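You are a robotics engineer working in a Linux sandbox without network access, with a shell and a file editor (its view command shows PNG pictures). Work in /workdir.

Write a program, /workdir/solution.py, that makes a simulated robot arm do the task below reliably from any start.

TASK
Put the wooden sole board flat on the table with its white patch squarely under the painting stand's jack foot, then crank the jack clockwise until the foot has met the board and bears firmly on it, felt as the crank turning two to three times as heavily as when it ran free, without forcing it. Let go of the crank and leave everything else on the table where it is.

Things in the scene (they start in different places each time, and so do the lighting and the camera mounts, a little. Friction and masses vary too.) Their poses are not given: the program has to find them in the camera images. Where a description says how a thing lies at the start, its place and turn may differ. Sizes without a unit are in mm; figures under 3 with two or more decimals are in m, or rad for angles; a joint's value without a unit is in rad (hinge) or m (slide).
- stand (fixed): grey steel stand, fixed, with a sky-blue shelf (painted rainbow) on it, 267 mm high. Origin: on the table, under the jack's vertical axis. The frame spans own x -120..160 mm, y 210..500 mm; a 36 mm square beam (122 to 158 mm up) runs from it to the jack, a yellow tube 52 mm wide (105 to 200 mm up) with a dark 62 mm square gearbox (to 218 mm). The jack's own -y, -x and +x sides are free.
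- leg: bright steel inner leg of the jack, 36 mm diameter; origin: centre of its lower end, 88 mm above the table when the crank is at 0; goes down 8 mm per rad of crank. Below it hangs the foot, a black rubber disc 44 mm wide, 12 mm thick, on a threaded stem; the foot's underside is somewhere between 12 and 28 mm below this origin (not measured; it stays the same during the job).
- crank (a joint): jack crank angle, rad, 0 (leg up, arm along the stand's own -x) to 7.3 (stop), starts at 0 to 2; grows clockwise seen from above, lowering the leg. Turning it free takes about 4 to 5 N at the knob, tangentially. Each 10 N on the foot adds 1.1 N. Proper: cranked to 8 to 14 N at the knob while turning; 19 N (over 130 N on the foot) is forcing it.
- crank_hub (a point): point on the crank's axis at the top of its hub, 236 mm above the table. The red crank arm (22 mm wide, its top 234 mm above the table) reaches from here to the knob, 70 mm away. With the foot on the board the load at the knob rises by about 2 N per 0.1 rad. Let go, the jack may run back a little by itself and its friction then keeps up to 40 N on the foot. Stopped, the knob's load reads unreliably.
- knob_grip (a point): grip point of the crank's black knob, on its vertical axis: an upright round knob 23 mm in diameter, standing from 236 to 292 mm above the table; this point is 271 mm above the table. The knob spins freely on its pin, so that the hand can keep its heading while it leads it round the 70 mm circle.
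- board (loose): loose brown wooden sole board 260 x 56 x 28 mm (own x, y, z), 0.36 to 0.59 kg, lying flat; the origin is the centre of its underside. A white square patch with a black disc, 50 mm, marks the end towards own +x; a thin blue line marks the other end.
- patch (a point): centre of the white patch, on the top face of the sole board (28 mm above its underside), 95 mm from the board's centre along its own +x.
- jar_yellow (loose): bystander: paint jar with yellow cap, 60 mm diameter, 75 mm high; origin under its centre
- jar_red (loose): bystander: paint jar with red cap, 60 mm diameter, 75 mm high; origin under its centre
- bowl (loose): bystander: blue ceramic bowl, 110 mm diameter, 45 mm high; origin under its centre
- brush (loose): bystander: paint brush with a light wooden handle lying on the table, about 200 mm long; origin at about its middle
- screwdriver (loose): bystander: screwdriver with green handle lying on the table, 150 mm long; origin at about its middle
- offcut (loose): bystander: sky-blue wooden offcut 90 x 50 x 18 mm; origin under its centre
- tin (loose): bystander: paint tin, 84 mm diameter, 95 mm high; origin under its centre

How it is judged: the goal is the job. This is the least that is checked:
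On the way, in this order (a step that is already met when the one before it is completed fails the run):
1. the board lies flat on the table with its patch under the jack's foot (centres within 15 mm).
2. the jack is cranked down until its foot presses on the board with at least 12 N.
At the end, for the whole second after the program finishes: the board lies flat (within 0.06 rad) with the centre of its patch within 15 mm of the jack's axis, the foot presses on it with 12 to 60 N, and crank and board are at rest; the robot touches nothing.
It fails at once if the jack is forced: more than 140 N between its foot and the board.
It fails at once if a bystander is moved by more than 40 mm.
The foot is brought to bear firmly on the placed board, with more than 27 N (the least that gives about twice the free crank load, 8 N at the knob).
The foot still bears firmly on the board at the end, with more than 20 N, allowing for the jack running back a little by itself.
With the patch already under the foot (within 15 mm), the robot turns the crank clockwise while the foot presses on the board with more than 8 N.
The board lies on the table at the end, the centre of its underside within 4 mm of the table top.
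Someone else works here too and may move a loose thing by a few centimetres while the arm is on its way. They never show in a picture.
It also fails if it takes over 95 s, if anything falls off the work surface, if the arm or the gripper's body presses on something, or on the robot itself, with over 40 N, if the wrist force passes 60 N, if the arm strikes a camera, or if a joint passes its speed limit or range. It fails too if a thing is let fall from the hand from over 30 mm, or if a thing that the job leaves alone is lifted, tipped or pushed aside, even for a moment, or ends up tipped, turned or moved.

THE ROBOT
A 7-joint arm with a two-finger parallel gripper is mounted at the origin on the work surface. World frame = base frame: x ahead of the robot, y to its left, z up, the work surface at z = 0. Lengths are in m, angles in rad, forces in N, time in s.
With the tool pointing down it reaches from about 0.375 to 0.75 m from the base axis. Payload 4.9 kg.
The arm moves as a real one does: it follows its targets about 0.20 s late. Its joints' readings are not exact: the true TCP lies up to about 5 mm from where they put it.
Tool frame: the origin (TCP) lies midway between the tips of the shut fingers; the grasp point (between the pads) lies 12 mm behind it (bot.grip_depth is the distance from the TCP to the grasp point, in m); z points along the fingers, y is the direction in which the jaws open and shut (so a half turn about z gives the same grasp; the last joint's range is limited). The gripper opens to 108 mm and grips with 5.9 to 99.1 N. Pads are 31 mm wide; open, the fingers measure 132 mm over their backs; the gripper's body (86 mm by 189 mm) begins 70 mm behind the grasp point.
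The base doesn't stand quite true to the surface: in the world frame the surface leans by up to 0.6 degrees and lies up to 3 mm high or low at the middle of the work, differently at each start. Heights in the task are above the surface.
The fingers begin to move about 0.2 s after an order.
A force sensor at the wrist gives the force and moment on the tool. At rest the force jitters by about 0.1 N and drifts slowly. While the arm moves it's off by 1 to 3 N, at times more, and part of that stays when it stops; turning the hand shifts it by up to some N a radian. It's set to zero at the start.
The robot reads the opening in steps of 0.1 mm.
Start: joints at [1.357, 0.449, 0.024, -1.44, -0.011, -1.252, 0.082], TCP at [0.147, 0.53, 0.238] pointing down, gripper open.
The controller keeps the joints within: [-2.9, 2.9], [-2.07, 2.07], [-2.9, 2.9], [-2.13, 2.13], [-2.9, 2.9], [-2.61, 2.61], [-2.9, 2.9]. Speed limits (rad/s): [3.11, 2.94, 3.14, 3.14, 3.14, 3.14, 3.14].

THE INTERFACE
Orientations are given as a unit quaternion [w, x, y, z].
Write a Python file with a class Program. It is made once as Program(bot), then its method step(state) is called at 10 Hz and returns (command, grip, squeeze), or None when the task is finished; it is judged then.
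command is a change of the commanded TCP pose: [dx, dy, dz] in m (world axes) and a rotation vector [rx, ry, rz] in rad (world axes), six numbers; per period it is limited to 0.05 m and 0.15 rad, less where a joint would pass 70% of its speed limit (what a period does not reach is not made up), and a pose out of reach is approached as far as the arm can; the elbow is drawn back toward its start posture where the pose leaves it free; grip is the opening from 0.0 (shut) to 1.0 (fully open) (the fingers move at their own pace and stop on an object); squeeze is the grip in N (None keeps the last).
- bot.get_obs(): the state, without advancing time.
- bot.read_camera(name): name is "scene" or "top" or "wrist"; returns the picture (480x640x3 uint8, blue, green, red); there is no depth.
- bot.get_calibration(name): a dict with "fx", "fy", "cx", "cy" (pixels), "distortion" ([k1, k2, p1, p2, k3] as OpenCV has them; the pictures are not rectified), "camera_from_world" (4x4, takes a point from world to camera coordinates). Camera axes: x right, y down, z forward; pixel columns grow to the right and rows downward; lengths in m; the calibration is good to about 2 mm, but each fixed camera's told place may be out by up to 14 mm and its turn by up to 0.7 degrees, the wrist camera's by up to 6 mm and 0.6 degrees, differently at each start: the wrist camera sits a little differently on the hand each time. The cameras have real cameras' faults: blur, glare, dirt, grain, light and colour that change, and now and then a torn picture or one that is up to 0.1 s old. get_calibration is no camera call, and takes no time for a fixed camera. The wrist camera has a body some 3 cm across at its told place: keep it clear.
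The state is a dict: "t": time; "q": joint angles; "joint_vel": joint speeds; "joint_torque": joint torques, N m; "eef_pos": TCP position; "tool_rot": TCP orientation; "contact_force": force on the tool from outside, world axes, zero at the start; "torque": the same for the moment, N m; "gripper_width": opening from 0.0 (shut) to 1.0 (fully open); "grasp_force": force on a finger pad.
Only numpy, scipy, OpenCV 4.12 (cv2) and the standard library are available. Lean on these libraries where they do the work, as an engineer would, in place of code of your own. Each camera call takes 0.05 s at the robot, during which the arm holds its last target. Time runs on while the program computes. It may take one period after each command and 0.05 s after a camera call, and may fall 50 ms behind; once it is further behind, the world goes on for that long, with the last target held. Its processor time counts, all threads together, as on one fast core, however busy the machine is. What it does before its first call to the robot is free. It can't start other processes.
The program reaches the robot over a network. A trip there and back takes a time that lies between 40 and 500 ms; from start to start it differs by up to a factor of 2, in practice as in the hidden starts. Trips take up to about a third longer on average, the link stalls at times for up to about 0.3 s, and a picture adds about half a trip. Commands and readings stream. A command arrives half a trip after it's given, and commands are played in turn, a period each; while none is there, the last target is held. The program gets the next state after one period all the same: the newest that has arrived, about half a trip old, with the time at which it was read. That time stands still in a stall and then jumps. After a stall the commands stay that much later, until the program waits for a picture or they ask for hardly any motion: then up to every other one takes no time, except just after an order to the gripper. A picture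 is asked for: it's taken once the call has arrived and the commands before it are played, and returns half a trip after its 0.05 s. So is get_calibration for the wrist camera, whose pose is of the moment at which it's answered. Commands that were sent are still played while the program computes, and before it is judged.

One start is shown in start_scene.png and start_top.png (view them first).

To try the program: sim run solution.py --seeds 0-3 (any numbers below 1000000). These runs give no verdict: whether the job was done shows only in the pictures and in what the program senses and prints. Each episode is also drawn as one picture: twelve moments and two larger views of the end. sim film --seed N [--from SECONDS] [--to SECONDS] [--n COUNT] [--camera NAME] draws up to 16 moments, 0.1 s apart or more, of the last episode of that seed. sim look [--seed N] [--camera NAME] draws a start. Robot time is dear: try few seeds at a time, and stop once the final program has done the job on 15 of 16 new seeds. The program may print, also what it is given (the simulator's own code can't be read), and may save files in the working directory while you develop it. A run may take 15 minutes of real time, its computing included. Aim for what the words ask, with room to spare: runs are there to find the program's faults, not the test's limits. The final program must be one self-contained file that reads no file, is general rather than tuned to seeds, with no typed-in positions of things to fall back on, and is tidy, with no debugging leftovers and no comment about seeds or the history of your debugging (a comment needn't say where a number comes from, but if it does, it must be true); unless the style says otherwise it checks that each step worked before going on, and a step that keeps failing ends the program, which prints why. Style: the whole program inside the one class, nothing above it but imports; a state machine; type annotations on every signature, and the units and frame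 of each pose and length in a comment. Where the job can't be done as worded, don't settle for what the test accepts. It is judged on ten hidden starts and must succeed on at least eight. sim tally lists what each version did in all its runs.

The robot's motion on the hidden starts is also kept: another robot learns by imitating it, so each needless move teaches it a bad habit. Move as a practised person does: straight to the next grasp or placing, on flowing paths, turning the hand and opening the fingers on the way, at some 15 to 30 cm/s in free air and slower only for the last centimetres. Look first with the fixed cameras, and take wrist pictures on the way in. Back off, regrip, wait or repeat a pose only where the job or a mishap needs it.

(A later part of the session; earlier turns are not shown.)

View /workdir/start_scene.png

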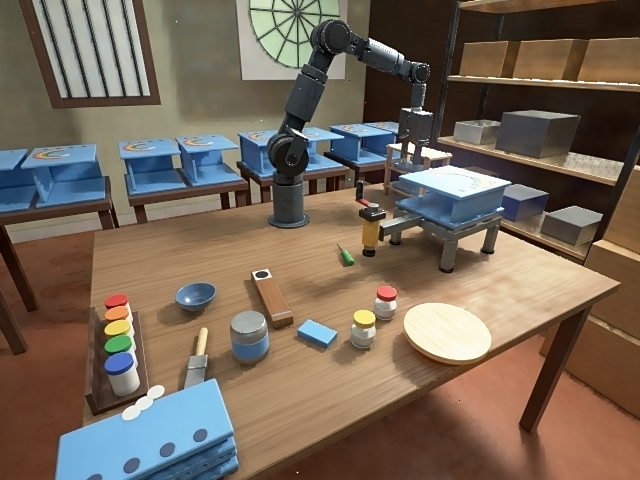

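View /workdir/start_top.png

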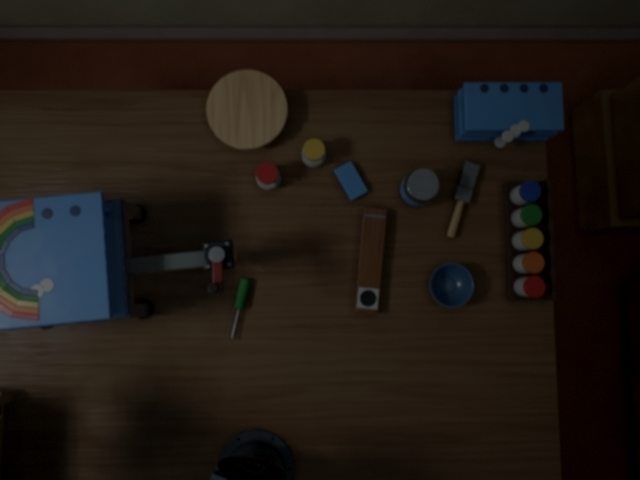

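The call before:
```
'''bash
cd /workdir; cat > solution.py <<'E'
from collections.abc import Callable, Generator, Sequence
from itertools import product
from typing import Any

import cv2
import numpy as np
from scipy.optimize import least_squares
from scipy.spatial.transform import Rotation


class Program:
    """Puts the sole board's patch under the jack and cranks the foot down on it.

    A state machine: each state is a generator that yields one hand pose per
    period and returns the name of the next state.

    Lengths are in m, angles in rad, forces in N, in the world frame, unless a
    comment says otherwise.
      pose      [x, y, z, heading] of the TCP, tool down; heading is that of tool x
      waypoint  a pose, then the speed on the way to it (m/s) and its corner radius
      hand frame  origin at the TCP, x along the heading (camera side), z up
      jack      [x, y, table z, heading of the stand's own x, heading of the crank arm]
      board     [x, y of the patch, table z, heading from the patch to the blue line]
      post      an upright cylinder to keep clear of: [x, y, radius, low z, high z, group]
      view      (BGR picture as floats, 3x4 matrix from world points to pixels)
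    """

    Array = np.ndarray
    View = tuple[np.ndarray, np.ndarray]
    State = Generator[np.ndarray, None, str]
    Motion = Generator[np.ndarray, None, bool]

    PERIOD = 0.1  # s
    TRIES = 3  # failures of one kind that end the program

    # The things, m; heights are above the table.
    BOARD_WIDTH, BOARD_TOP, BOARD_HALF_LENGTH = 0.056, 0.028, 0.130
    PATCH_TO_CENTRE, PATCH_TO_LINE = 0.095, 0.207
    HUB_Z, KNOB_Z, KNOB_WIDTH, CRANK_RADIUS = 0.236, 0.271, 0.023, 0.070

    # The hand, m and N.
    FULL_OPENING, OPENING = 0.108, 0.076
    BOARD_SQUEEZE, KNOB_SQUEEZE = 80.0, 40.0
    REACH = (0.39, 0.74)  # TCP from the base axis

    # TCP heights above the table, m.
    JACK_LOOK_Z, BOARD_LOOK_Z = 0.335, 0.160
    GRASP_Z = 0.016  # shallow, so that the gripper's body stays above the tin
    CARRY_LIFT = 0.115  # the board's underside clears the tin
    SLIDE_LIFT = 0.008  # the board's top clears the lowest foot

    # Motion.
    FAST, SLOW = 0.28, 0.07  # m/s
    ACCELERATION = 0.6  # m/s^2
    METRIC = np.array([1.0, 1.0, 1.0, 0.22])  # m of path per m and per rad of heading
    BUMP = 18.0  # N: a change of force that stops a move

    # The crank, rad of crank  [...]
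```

```text
0 0.80 0.99 [0.522 0.072] cr 1.6 hold 110 op 76 turn -70 room look 30 grasp 30 30 carry 29 28 20 knob 23 r 0.53 0.56 T 36 cpu 0.11 0.01 0.04
1 0.90 0.98 [0.46  0.144] cr 0.5 hold 92 op 108 turn 0 room look 30 grasp 30 13 carry 13 17 14 knob 17 r 0.57 0.67 T 40 cpu 0.10 0.01 0.04
2 0.92 0.99 [ 0.446 -0.032] cr 1.2 hold 100 op 76 turn -55 room look 30 grasp 30 14 carry 16 27 19 knob 16 r 0.47 0.62 T 33 cpu 0.10 0.01 0.03
3 0.91 0.99 [ 0.632 -0.098] cr 0.2 hold 92 op 76 turn -110 room look 30 grasp 30 3 carry 11 29 10 knob 11 r 0.54 0.68 T 36 cpu 0.10 0.01 0.04
4 0.89 0.99 [0.596 0.07 ] cr 0.9 hold 110 op 76 turn -75 room look 30 grasp 30 30 carry 23 27 17 knob 23 r 0.54 0.62 T 40 cpu 0.10 0.01 0.04
5 0.91 0.99 [0.568 0.046] cr 0.2 hold 110 op 76 turn -60 room look 30 grasp 30 30 carry 27 28 23 knob 23 r 0.53 0.61 T 35 cpu 0.10 0.01 0.04
6 0.92 0.99 [0.546 0.102] cr 2.0 hold 110 op 76 turn -75 room look 30 grasp 30 23 carry 30 28 0 knob 23 r 0.57 0.64 T 30 cpu 0.10 0.01 0.04
7 0.94 0.99 [0.638 0.072] cr 0.6 hold 110 op 76 turn -90 room look 30 grasp 30 30 carry 28 28 16 knob 23 r 0.56 0.63 T 34 cpu 0.10 0.01 0.04
8 0.80 0.97 [0.606 0.07 ] cr 1.7 hold 110 op 76 turn -70 room look 30 grasp 30 30 carry 29 29 25 knob 23 r 0.52 0.64 T 32 cpu 0.10 0.01 0.04
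9 0.83 0.98 [0.622 0.126] cr 0.6 hold 110 op 76 turn -95 room look 30 grasp 30 21 carry 24 28 11 knob 23 r 0.57 0.63 T 42 cpu 0.10 0.01 0.04
10 0.88 0.99 [0.606 0.058] cr 1.0 hold 110 op 76 turn -55 room look 30 grasp 30 26 carry 25 29 11 knob 23 r 0.58 0.64 T 39 cpu 0.10 0.01 0.04
11 0.76 0.98 [0.52  0.084] cr 0.3 hold 110 op 76 turn -40 room look 30 grasp 30 30 carry 26 28 22 knob 23 r 0.57 0.64 T 32 cpu 0.10 0.01 0.03
12 0.88 0.99 [0.602 0.154] cr 0.7 hold 92 op 76 turn -90 room look 30 grasp 30 16 carry 18 27 14 knob 18 r 0.58 0.62 T 39 cpu 0.10 0.01 0.04
13 0.92 0.98 [0.704 0.094] cr 0.1 hold 110 op 76 turn -120 room look 30 grasp 30 30 carry 23 27 0 knob 23 r 0.53 0.64 T 48 cpu 0.10 0.01 0.04
14 0.91 0.99 [ 0.556 -0.072] cr 1.2 hold 92 op 76 turn -90 room look 30 grasp 16 30 carry 16 29 0 knob 17 r 0.50 0.57 T 35 cpu 0.11 0.01 0.04
15 0.88 0.99 [0.532 0.078] cr 1.8 hold 110 op 76 turn -80 room look 30 grasp 30 30 carry 30 27 15 knob 23 r 0.59 0.67 T 32 cpu 0.10 0.01 0.03
16 0.71 0.98 [0.69  0.082] cr 1.2 hold 110 op 76 turn -95 room look 30 grasp 30 21 carry 25 29 0 knob 23 r 0.59 0.67 T 40 cpu 0.10 0.01 0.04
17 0.93 0.99 [0.594 0.002] cr 0.4 hold 110 op 76 turn -65 room look 30 grasp 30 3 carry 28 29 26 knob 23 r 0.59 0.64 T 31 cpu 0.10 0.01 0.03
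18 0.91 0.98 [0.492 0.022] cr 2.0 hold 110 op 76 turn -60 room look 30 grasp 30 30 carry 27 27 0 knob 23 r 0.51 0.58 T 31 cpu 0.10 0.01 0.04
19 0.92 0.99 [0.452 0.12 ] cr 0.6 hold 110 op 76 turn 0 room look 30 grasp 30 30 carry 22 26 0 knob 23 r 0.56 0.64 T 37 cpu 0.10 0.01 0.04
20 0.95 0.98 [0.516 0.044] cr 0.8 hold 110 op 76 turn -75 room look 30 grasp 30 30 carry 30 28 11 knob 23 r 0.54 0.63 T 33 cpu 0.10 0.01 0.04
21 0.77 0.99 [0.544 0.096] cr 1.3 hold 110 op 76 turn -70 room look 30 grasp 30 30 carry 29 28 7 knob 23 r 0.58 0.62 T 32 cpu 0.10 0.01 0.03
22 0.93 0.98 [0.55  0.054] cr 0.8 hold 110 op 76 turn -110 room look 30 grasp 30 26 carry 29 27 0 knob 23 r 0.54 0.71 T 35 cpu 0.10 0.01 0.04
23 0.85 0.99 [0.592 0.028] cr 1.2 hold 110 op 76 turn -70 room look 30 grasp 30 30 carry 27 28 19 knob 23 r 0.55 0.61 T 34 cpu 0.10 0.01 0.04
24 0.81 0.99 [0.664 0.092] cr 1.1 hold 110 op 76 turn -90 room look 30 grasp 30 30 carry 30 28 0 knob 23 r 0.65 0.71 T 40 cpu 0.10 0.01 0.04
25 0.93 0.99 [ 0.544 -0.056] cr 0.2 hold 110 op 76 turn -75 room look 29 grasp 30 30 carry 30 29 23 knob 23 r 0.53 0.64 T 32 cpu 0.10 0.01 0.04
26 0.87 0.99 [0.574 0.072] cr 1.7 hold 110 op 76 turn -110 room look 30 grasp 30 30 carry 29 27 1 knob 23 r 0.55 0.57 T 33 cpu 0.10 0.01 0.04
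27 0.89 0.98 [ 0.498 -0.054] cr 1.9 hold 110 op 76 turn -60 room look 25 grasp 24 3 carry 15 19 3 knob 23 r 0.54 0.61 T 36 cpu 0.10 0.01 0.04
28 0.89 0.97 [0.564 0.104] cr 0.1 hold 110 op 76 turn -70 room look 30 grasp 30 30 carry 29 28 0 knob 23 r 0.60 0.63 T 32 cpu 0.10 0.01 0.04
29 0.92 0.98 [ 0.534 -0.038] cr 0.2 hold 110 op 108 turn -55 room look 30 grasp 30 18 carry 15 19 29 knob 23 r 0.59 0.65 T 30 cpu 0.10 0.01 0.04
30 0.84 0.99 [0.55 0.16] cr 1.6 hold 110 op 76 turn -90 room look 30 grasp 30 18 carry 30 27 19 knob 23 r 0.57 0.62 T 38 cpu 0.10 0.01 0.04
31 0.80 0.99 [0.54 0.04] cr 1.3 hold 110 op 76 turn -65 room look 30 grasp 30 30 carry 24 28 19 knob 23 r 0.57 0.69 T 38 cpu 0.10 0.01 0.04
32 0.86 0.97 [0.674 0.202] cr 0.2 hold 110 op 76 turn -95 room look 28 grasp 30 30 carry 30 29 13 knob 23 r 0.61 0.71 T 36 cpu 0.10 0.01 0.04
33 0.90 0.99 [ 0.466 -0.036] cr 1.1 hold 110 op 76 turn -55 room look 30 grasp 30 23 carry 26 28 0 knob 23 r 0.51 0.65 T 32 cpu 0.10 0.01 0.03
34 0.91 0.99 [0.624 0.048] cr 0.9 hold 110 op 76 turn -80 room look 30 grasp 30 30 carry 30 29 15 knob 23 r 0.56 0.64 T 33 cpu 0.10 0.01 0.04
35 0.92 0.99 [0.574 0.128] cr 0.2 hold 110 op 76 turn -95 room look 30 grasp 30 30 carry 24 28 19 knob 23 r 0.59 0.63 T 42 cpu 0.10 0.01 0.04
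36 0.68 0.99 [0.558 0.108] cr 1.4 hold 110 op 76 turn -65 room look 30 grasp 30 23 carry 28 27 0 knob 23 r 0.59 0.67 T 30 cpu 0.10 0.01 0.04
37 0.92 0.99 [0.602 0.11 ] cr 0.5 hold 110 op 76 turn -125 room look 30 grasp 30 30 carry 26 28 0 knob 23 r 0.54 0.62 T 37 cpu 0.10 0.01 0.04
38 0.91 0.98 [0.598 0.094] cr 1.9 hold 110 op 76 turn -95 room look 30 grasp 30 30 carry 30 27 23 knob 23 r 0.57 0.64 T 35 cpu 0.10 0.01 0.04
39 0.78 0.98 [0.658 0.164] cr 1.2 hold 110 op 76 turn -100 room look 30 grasp 30 30 carry 30 29 19 knob 23 r 0.53 0.66 T 38 cpu 0.10 0.01 0.04
40 0.77 0.99 [0.59 0.09] cr 1.4 hold 110 op 76 turn -75 room look 30 grasp 30 30 carry 23 27 15 knob 23 r 0.57 0.58 T 40 cpu 0.10 0.01 0.04
41 0.87 0.99 [0.656 0.18 ] cr 1.7 hold 92 op 76 turn -90 room look 30 grasp 30 11 carry 18 27 15 knob 17 r 0.64 0.69 T 37 cpu 0.10 0.01 0.03
42 0.90 0.98 [0.602 0.004] cr 0.2 hold 110 op 76 turn -110 room look 30 grasp 30 30 carry 23 24 0 knob 23 r 0.54 0.58 T 39 cpu 0.10 0.01 0.04
43 0.90 0.99 [0.602 0.052] cr 0.2 hold 110 op 76 turn -80 room look 30 grasp 30 3 carry 30 28 8 knob 23 r 0.63 0.67 T 32 cpu 0.10 0.01 0.04
44 0.93 0.99 [ 0.564 -0.006] cr 0.3 hold 110 op 76 turn -85 room look 30 grasp 30 30 carry 30 29 12 knob 23 r 0.54 0.60 T 32 cpu 0.10 0.01 0.04
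45 0.90 0.98 [0.65  0.118] cr 0.9 hold 110 op 76 turn -95 room look 30 grasp 30 30 carry 23 27 0 knob 23 r 0.57 0.67 T 39 cpu 0.10 0.01 0.04
46 0.78 0.94 [ 0.61  -0.008] cr 1.8 hold 110 op 76 turn -70 room look 30 grasp 27 30 carry 21 29 17 knob 23 r 0.57 0.66 T 36 cpu 0.10 0.01 0.04
47 0.81 0.97 [0.628 0.124] cr 1.9 hold 110 op 76 turn -80 room look 30 grasp 30 30 carry 30 27 19 knob 23 r 0.60 0.63 T 36 cpu 0.10 0.01 0.04
48 0.78 0.98 [0.728 0.07 ] cr 1.3 hold 92 op 108 turn -165 room look 30 grasp 30 13 carry 12 28 12 knob 12 r 0.63 0.65 T 41 cpu 0.10 0.01 0.04
49 0.91 0.98 [0.556 0.01 ] cr 2.0 hold 110 op 76 turn -65 room look 30 grasp 30 30 carry 25 27 15 knob 23 r 0.59 0.63 T 31 cpu 0.10 0.01 0.04
50 0.89 0.98 [0.612 0.202] cr 0.5 hold 110 op 76 turn -85 room look 30 grasp 30 30 carry 30 29 18 knob 23 r 0.55 0.66 T 35 cpu 0.10 0.01 0.04
51 0.91 0.98 [0.616 0.01 ] cr 0.6 hold 110 op 76 turn -100 room look 30 grasp 30 30 carry 30 29 20 knob 23 r 0.54 0.63 T 33 cpu 0.10 0.01 0.04
52 0.89 0.98 [0.582 0.038] cr 1.0 hold 110 op 76 turn -55 room look 30 grasp 30 30 carry 26 29 30 knob 23 r 0.54 0.61 T 36 cpu 0.10 0.01 0.04
53 0.92 0.99 [0.608 0.004] cr 1.9 hold 110 op 76 turn -100 room look 30 grasp 30 22 carry 30 18 24 knob 23 r 0.56 0.67 T 33 cpu 0.10 0.01 0.04
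54 0.91 0.99 [0.708 0.12 ] cr 0.5 hold 110 op 76 turn -90 room look 30 grasp 30 30 carry 30 29 28 knob 23 r 0.55 0.70 T 37 cpu 0.10 0.01 0.04
55 0.86 0.99 [0.558 0.124] cr 1.0 hold 110 op 76 turn -65 room look 30 grasp 30 30 carry 24 28 0 knob 23 r 0.54 0.62 T 39 cpu 0.10 0.01 0.04
56 0.87 0.99 [0.634 0.028] cr 1.0 hold 110 op 76 turn -90 room look 30 grasp 30 30 carry 30 29 28 knob 23 r 0.59 0.66 T 32 cpu 0.10 0.01 0.04
57 0.87 0.98 [0.65  0.088] cr 0.8 hold 110 op 76 turn -85 room look 30 grasp 30 30 carry 30 29 1 knob 23 r 0.54 0.66 T 39 cpu 0.10 0.01 0.04
58 0.82 0.99 [0.646 0.146] cr 1.8 hold 110 op 76 turn -95 room look 30 grasp 30 30 carry 30 27 13 knob 23 r 0.62 0.66 T 40 cpu 0.10 0.01 0.04
59 0.92 0.97 [0.542 0.02 ] cr 0.4 hold 110 op 76 turn -55 room look 30 grasp 30 30 carry 26 29 30 knob 23 r 0.52 0.58 T 34 cpu 0.10 0.01 0.04
60 0.87 0.97 [0.72 0.13] cr -0.1 hold 110 op 76 turn -110 room look 28 grasp 30 30 carry 25 27 18 knob 23 r 0.58 0.69 T 36 cpu 0.10 0.01 0.03
61 0.83 0.97 [0.544 0.024] cr 0.9 hold 110 op 76 turn -60 room look 30 grasp 30 18 carry 22 26 0 knob 23 r 0.58 0.67 T 37 cpu 0.10 0.01 0.04
62 0.75 0.98 [0.598 0.036] cr 1.4 hold 110 op 76 turn -85 room look 30 grasp 30 30 carry 30 29 12 knob 23 r 0.53 0.61 T 31 cpu 0.10 0.01 0.04
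63 0.86 0.98 [0.534 0.092] cr 0.3 hold 110 op 76 turn 0 room look 30 grasp 30 17 carry 23 27 2 knob 23 r 0.65 0.73 T 41 cpu 0.10 0.01 0.04
64 0.76 0.99 [0.61  0.106] cr 1.1 hold 110 op 76 turn -40 room look 30 grasp 30 30 carry 26 27 30 knob 23 r 0.55 0.62 T 34 cpu 0.10 0.01 0.04
65 0.86 0.98 [0.504 0.062] cr 1.9 hold 110 op 76 turn -65 room look 30 grasp 30 30 carry 14 18 19 knob 23 r 0.55 0.71 T 42 cpu 0.10 0.01 0.04
66 0.92 0.97 [ 0.498 -0.016] cr 0.9 hold 110 op 76 turn -55 room look 30 grasp 30 30 carry 26 29 30 knob 23 r 0.53 0.60 T 32 cpu 0.10 0.01 0.03
67 0.90 0.98 [ 0.5   -0.076] cr 1.2 hold 110 op 76 turn -55 room look 30 grasp 30 30 carry 25 28 29 knob 23 r 0.55 0.60 T 32 cpu 0.10 0.01 0.04
68 0.88 0.97 [ 0.506 -0.018] cr 1.9 hold 110 op 76 turn -60 room look 30 grasp 30 30 carry 27 29 16 knob 23 r 0.53 0.59 T 29 cpu 0.10 0.01 0.04
69 0.89 0.98 [0.562 0.122] cr 0.9 hold 110 op 76 turn -85 room look 30 grasp 30 30 carry 23 27 2 knob 23 r 0.59 0.62 T 40 cpu 0.10 0.01 0.04
70 0.85 0.98 [ 0.482 -0.036] cr 1.5 hold 110 op 76 turn -55 room look 30 grasp 30 30 carry 26 28 17 knob 23 r 0.56 0.65 T 30 cpu 0.10 0.01 0.03
71 0.92 0.98 [ 0.522 -0.024] cr 0.4 hold 110 op 76 turn -105 room look 30 grasp 30 15 carry 29 28 10 knob 23 r 0.48 0.68 T 36 cpu 0.10 0.01 0.04
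72 0.83 0.99 [ 0.512 -0.06 ] cr 1.5 hold 110 op 76 turn -90 room look 30 grasp 30 30 carry 24 24 19 knob 23 r 0.50 0.52 T 39 cpu 0.10 0.01 0.04
73 0.80 0.99 [0.594 0.016] cr 0.7 hold 110 op 76 turn -75 room look 30 grasp 30 30 carry 30 28 22 knob 23 r 0.58 0.67 T 33 cpu 0.10 0.01 0.04
74 0.77 0.99 [0.69  0.114] cr 1.2 hold 110 op 76 turn -115 room look 30 grasp 30 30 carry 23 27 19 knob 23 r 0.54 0.65 T 44 cpu 0.10 0.01 0.04
75 0.88 0.98 [ 0.496 -0.006] cr 1.8 hold 110 op 76 turn -65 room look 30 grasp 30 30 carry 28 29 0 knob 23 r 0.55 0.60 T 28 cpu 0.10 0.01 0.03
76 0.86 0.98 [0.704 0.122] cr 0.1 hold 110 op 76 turn -105 room look 30 grasp 30 30 carry 30 28 0 knob 23 r 0.66 0.69 T 41 cpu 0.10 0.01 0.04
77 0.93 0.99 [ 0.648 -0.006] cr 0.9 hold 110 op 76 turn -130 room look 30 grasp 30 3 carry 26 28 17 knob 23 r 0.52 0.66 T 37 cpu 0.10 0.01 0.04
78 0.71 0.98 [0.588 0.178] cr 0.6 hold 92 op 76 turn -90 room look 30 grasp 30 13 carry 17 27 16 knob 17 r 0.62 0.75 T 38 cpu 0.10 0.01 0.04
79 0.90 0.98 [0.584 0.012] cr 0.2 hold 110 op 76 turn -70 room look 30 grasp 30 30 carry 29 29 28 knob 23 r 0.50 0.58 T 35 cpu 0.10 0.01 0.04
80 0.91 0.99 [ 0.694 -0.074] cr 1.2 hold 100 op 76 turn -100 room look 30 grasp 30 13 carry 18 29 3 knob 22 r 0.61 0.69 T 40 cpu 0.10 0.01 0.04
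81 0.83 0.99 [ 0.46  -0.074] cr 1.6 hold 110 op 76 turn -55 room look 30 grasp 30 30 carry 26 29 30 knob 23 r 0.56 0.69 T 31 cpu 0.10 0.01 0.03
82 0.77 0.98 [0.67  0.176] cr 0.7 hold 110 op 76 turn -105 room look 30 grasp 30 20 carry 30 27 15 knob 23 r 0.65 0.73 T 37 cpu 0.10 0.01 0.04
83 0.79 0.98 [0.596 0.152] cr 1.4 hold 110 op 76 turn -75 room look 30 grasp 30 30 carry 30 29 17 knob 23 r 0.56 0.66 T 36 cpu 0.10 0.01 0.04
84 0.92 0.98 [0.666 0.132] cr 0.4 hold 92 op 76 turn -110 room look 30 grasp 30 5 carry 11 29 24 knob 11 r 0.58 0.66 T 39 cpu 0.11 0.01 0.04
85 0.84 0.98 [ 0.51  -0.002] cr 1.8 hold 110 op 76 turn -55 room look 30 grasp 30 30 carry 26 29 30 knob 23 r 0.53 0.57 T 30 cpu 0.10 0.01 0.04
86 0.89 0.99 [ 0.624 -0.074] cr 1.5 hold 110 op 76 turn -90 room look 30 grasp 30 30 carry 30 29 0 knob 23 r 0.61 0.70 T 31 cpu 0.10 0.01 0.04
87 0.85 0.98 [0.65  0.166] cr 0.8 hold 110 op 76 turn -80 room look 30 grasp 30 30 carry 30 27 17 knob 23 r 0.64 0.66 T 38 cpu 0.10 0.01 0.04
88 0.78 0.97 [ 0.544 -0.02 ] cr 1.3 hold 110 op 76 turn -55 room look 30 grasp 30 30 carry 26 29 25 knob 23 r 0.57 0.61 T 28 cpu 0.10 0.01 0.04
89 0.92 0.98 [ 0.54  -0.014] cr 0.6 hold 92 op 76 turn -90 room look 30 grasp 30 16 carry 17 28 30 knob 17 r 0.55 0.65 T 31 cpu 0.10 0.01 0.04
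90 0.65 0.98 [0.568 0.2  ] cr 1.4 hold 110 op 76 turn -80 room look 30 grasp 30 3 carry 24 28 19 knob 23 r 0.59 0.71 T 38 cpu 0.10 0.01 0.04
91 0.82 0.99 [0.606 0.148] cr 1.7 hold 110 op 76 turn -65 room look 30 grasp 30 30 carry 28 27 30 knob 23 r 0.56 0.64 T 33 cpu 0.10 0.01 0.04
92 0.92 0.99 [ 0.528 -0.09 ] cr 0.1 hold 110 op 76 turn -60 room look 30 grasp 30 30 carry 27 29 29 knob 23 r 0.55 0.59 T 30 cpu 0.10 0.01 0.03
93 0.91 0.99 [0.622 0.07 ] cr 0.8 hold 92 op 76 turn -90 room look 30 grasp 30 10 carry 17 28 29 knob 17 r 0.54 0.61 T 34 cpu 0.10 0.01 0.04
94 0.91 0.99 [0.606 0.188] cr 0.6 hold 110 op 76 turn -75 room look 30 grasp 30 30 carry 30 27 18 knob 23 r 0.55 0.63 T 38 cpu 0.10 0.01 0.04
95 0.90 0.99 [0.486 0.02 ] cr 0.8 hold 110 op 76 turn -55 room look 30 grasp 20 30 carry 15 19 30 knob 23 r 0.53 0.58 T 32 cpu 0.10 0.01 0.03
96 0.88 0.99 [0.67  0.074] cr 1.0 hold 110 op 76 turn -110 room look 30 grasp 30 30 carry 29 29 9 knob 23 r 0.55 0.63 T 36 cpu 0.10 0.01 0.04
97 0.86 0.97 [ 0.642 -0.018] cr 0.4 hold 110 op 76 turn -125 room look 30 grasp 30 30 carry 26 28 21 knob 23 r 0.57 0.65 T 37 cpu 0.10 0.01 0.04
98 0.91 0.99 [0.646 0.184] cr 0.2 hold 110 op 76 turn -100 room look 30 grasp 30 30 carry 30 28 16 knob 23 r 0.58 0.64 T 36 cpu 0.10 0.01 0.04
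99 0.83 0.98 [0.692 0.082] cr 1.2 hold 110 op 76 turn -115 room look 30 grasp 30 17 carry 28 28 24 knob 23 r 0.62 0.67 T 34 cpu 0.10 0.01 0.04
100 0.90 0.99 [ 0.592 -0.024] cr 2.0 hold 92 op 76 turn -90 room look 27 grasp 10 30 carry 10 22 0 knob 17 r 0.51 0.58 T 34 cpu 0.10 0.01 0.04
101 0.93 0.99 [ 0.604 -0.062] cr 0.5 hold 110 op 76 turn -145 room look 30 grasp 30 30 carry 20 28 18 knob 20 r 0.46 0.66 T 41 cpu 0.10 0.01 0.04
102 0.89 0.99 [0.612 0.168] cr 0.3 hold 110 op 108 turn -65 room look 30 grasp 30 15 carry 23 27 17 knob 23 r 0.63 0.64 T 36 cpu 0.10 0.01 0.04
103 0.62 0.98 [0.686 0.186] cr 1.2 hold 110 op 76 turn -100 room look 30 grasp 30 30 carry 24 28 0 knob 23 r 0.64 0.68 T 41 cpu 0.10 0.01 0.04
104 0.89 0.98 [0.59  0.052] cr 0.7 hold 110 op 76 turn -105 room look 30 grasp 30 30 carry 28 27 0 knob 23 r 0.51 0.54 T 39 cpu 0.10 0.01 0.04
105 0.82 0.99 [0.504 0.086] cr 1.7 hold 120 op 76 turn -60 room look 30 grasp 30 17 carry 24 28 18 knob 23 r 0.56 0.66 T 39 cpu 0.10 0.01 0.04
106 0.88 0.97 [ 0.608 -0.02 ] cr 2.0 hold 110 op 76 turn -85 room look 30 grasp 30 30 carry 30 29 25 knob 23 r 0.58 0.64 T 30 cpu 0.10 0.01 0.04
107 0.93 0.99 [0.578 0.1  ] cr 0.9 hold 110 op 76 turn -95 room look 30 grasp 30 30 carry 24 28 0 knob 23 r 0.58 0.61 T 38 cpu 0.10 0.01 0.04
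108 0.94 0.99 [ 0.698 -0.038] cr 0.5 hold 110 op 76 turn -105 room look 30 grasp 30 30 carry 30 29 18 knob 23 r 0.58 0.67 T 40 cpu 0.10 0.01 0.04
109 0.80 0.99 [0.698 0.054] cr 1.2 hold 110 op 76 turn -100 room look 30 grasp 30 30 carry 30 29 22 knob 23 r 0.57 0.66 T 39 cpu 0.10 0.01 0.04
110 0.92 0.99 [ 0.618 -0.046] cr 0.4 hold 110 op 76 turn -85 room look 30 grasp 30 30 carry 30 29 22 knob 23 r 0.52 0.63 T 34 cpu 0.10 0.01 0.04
111 0.80 0.97 [0.668 0.11 ] cr 1.6 hold 110 op 76 turn -115 room look 30 grasp 30 30 carry 24 28 0 knob 23 r 0.59 0.65 T 38 cpu 0.10 0.01 0.04
112 0.91 0.98 [ 0.532 -0.046] cr 2.0 hold 110 op 76 turn -65 room look 30 grasp 30 30 carry 28 29 25 knob 23 r 0.57 0.60 T 31 cpu 0.10 0.01 0.04
113 0.94 0.99 [ 0.52 -0.08] cr 0.9 hold 110 op 76 turn -70 room look 30 grasp 27 30 carry 25 29 24 knob 23 r 0.52 0.57 T 33 cpu 0.10 0.01 0.04
114 0.86 0.96 [ 0.552 -0.046] cr 1.2 hold 110 op 76 turn -55 room look 30 grasp 30 30 carry 26 29 30 knob 23 r 0.56 0.63 T 29 cpu 0.10 0.01 0.03
115 0.93 0.99 [0.592 0.05 ] cr 0.6 hold 110 op 76 turn -70 room look 30 grasp 30 30 carry 29 28 14 knob 23 r 0.59 0.63 T 33 cpu 0.10 0.01 0.04
116 0.75 0.98 [0.594 0.114] cr 0.9 hold 110 op 76 turn -80 room look 30 grasp 30 30 carry 30 27 15 knob 23 r 0.63 0.69 T 32 cpu 0.10 0.01 0.03
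117 0.89 0.97 [ 0.556 -0.042] cr 1.0 hold 110 op 76 turn -75 room look 30 grasp 30 30 carry 19 23 0 knob 23 r 0.59 0.64 T 33 cpu 0.10 0.01 0.04
118 0.83 0.99 [0.628 0.098] cr 1.0 hold 110 op 76 turn -90 room look 30 grasp 30 30 carry 30 27 13 knob 23 r 0.63 0.66 T 36 cpu 0.10 0.01 0.04
119 0.71 0.99 [0.546 0.128] cr 1.5 hold 110 op 76 turn -45 room look 30 grasp 30 30 carry 24 28 0 knob 23 r 0.58 0.64 T 41 cpu 0.10 0.01 0.04
```

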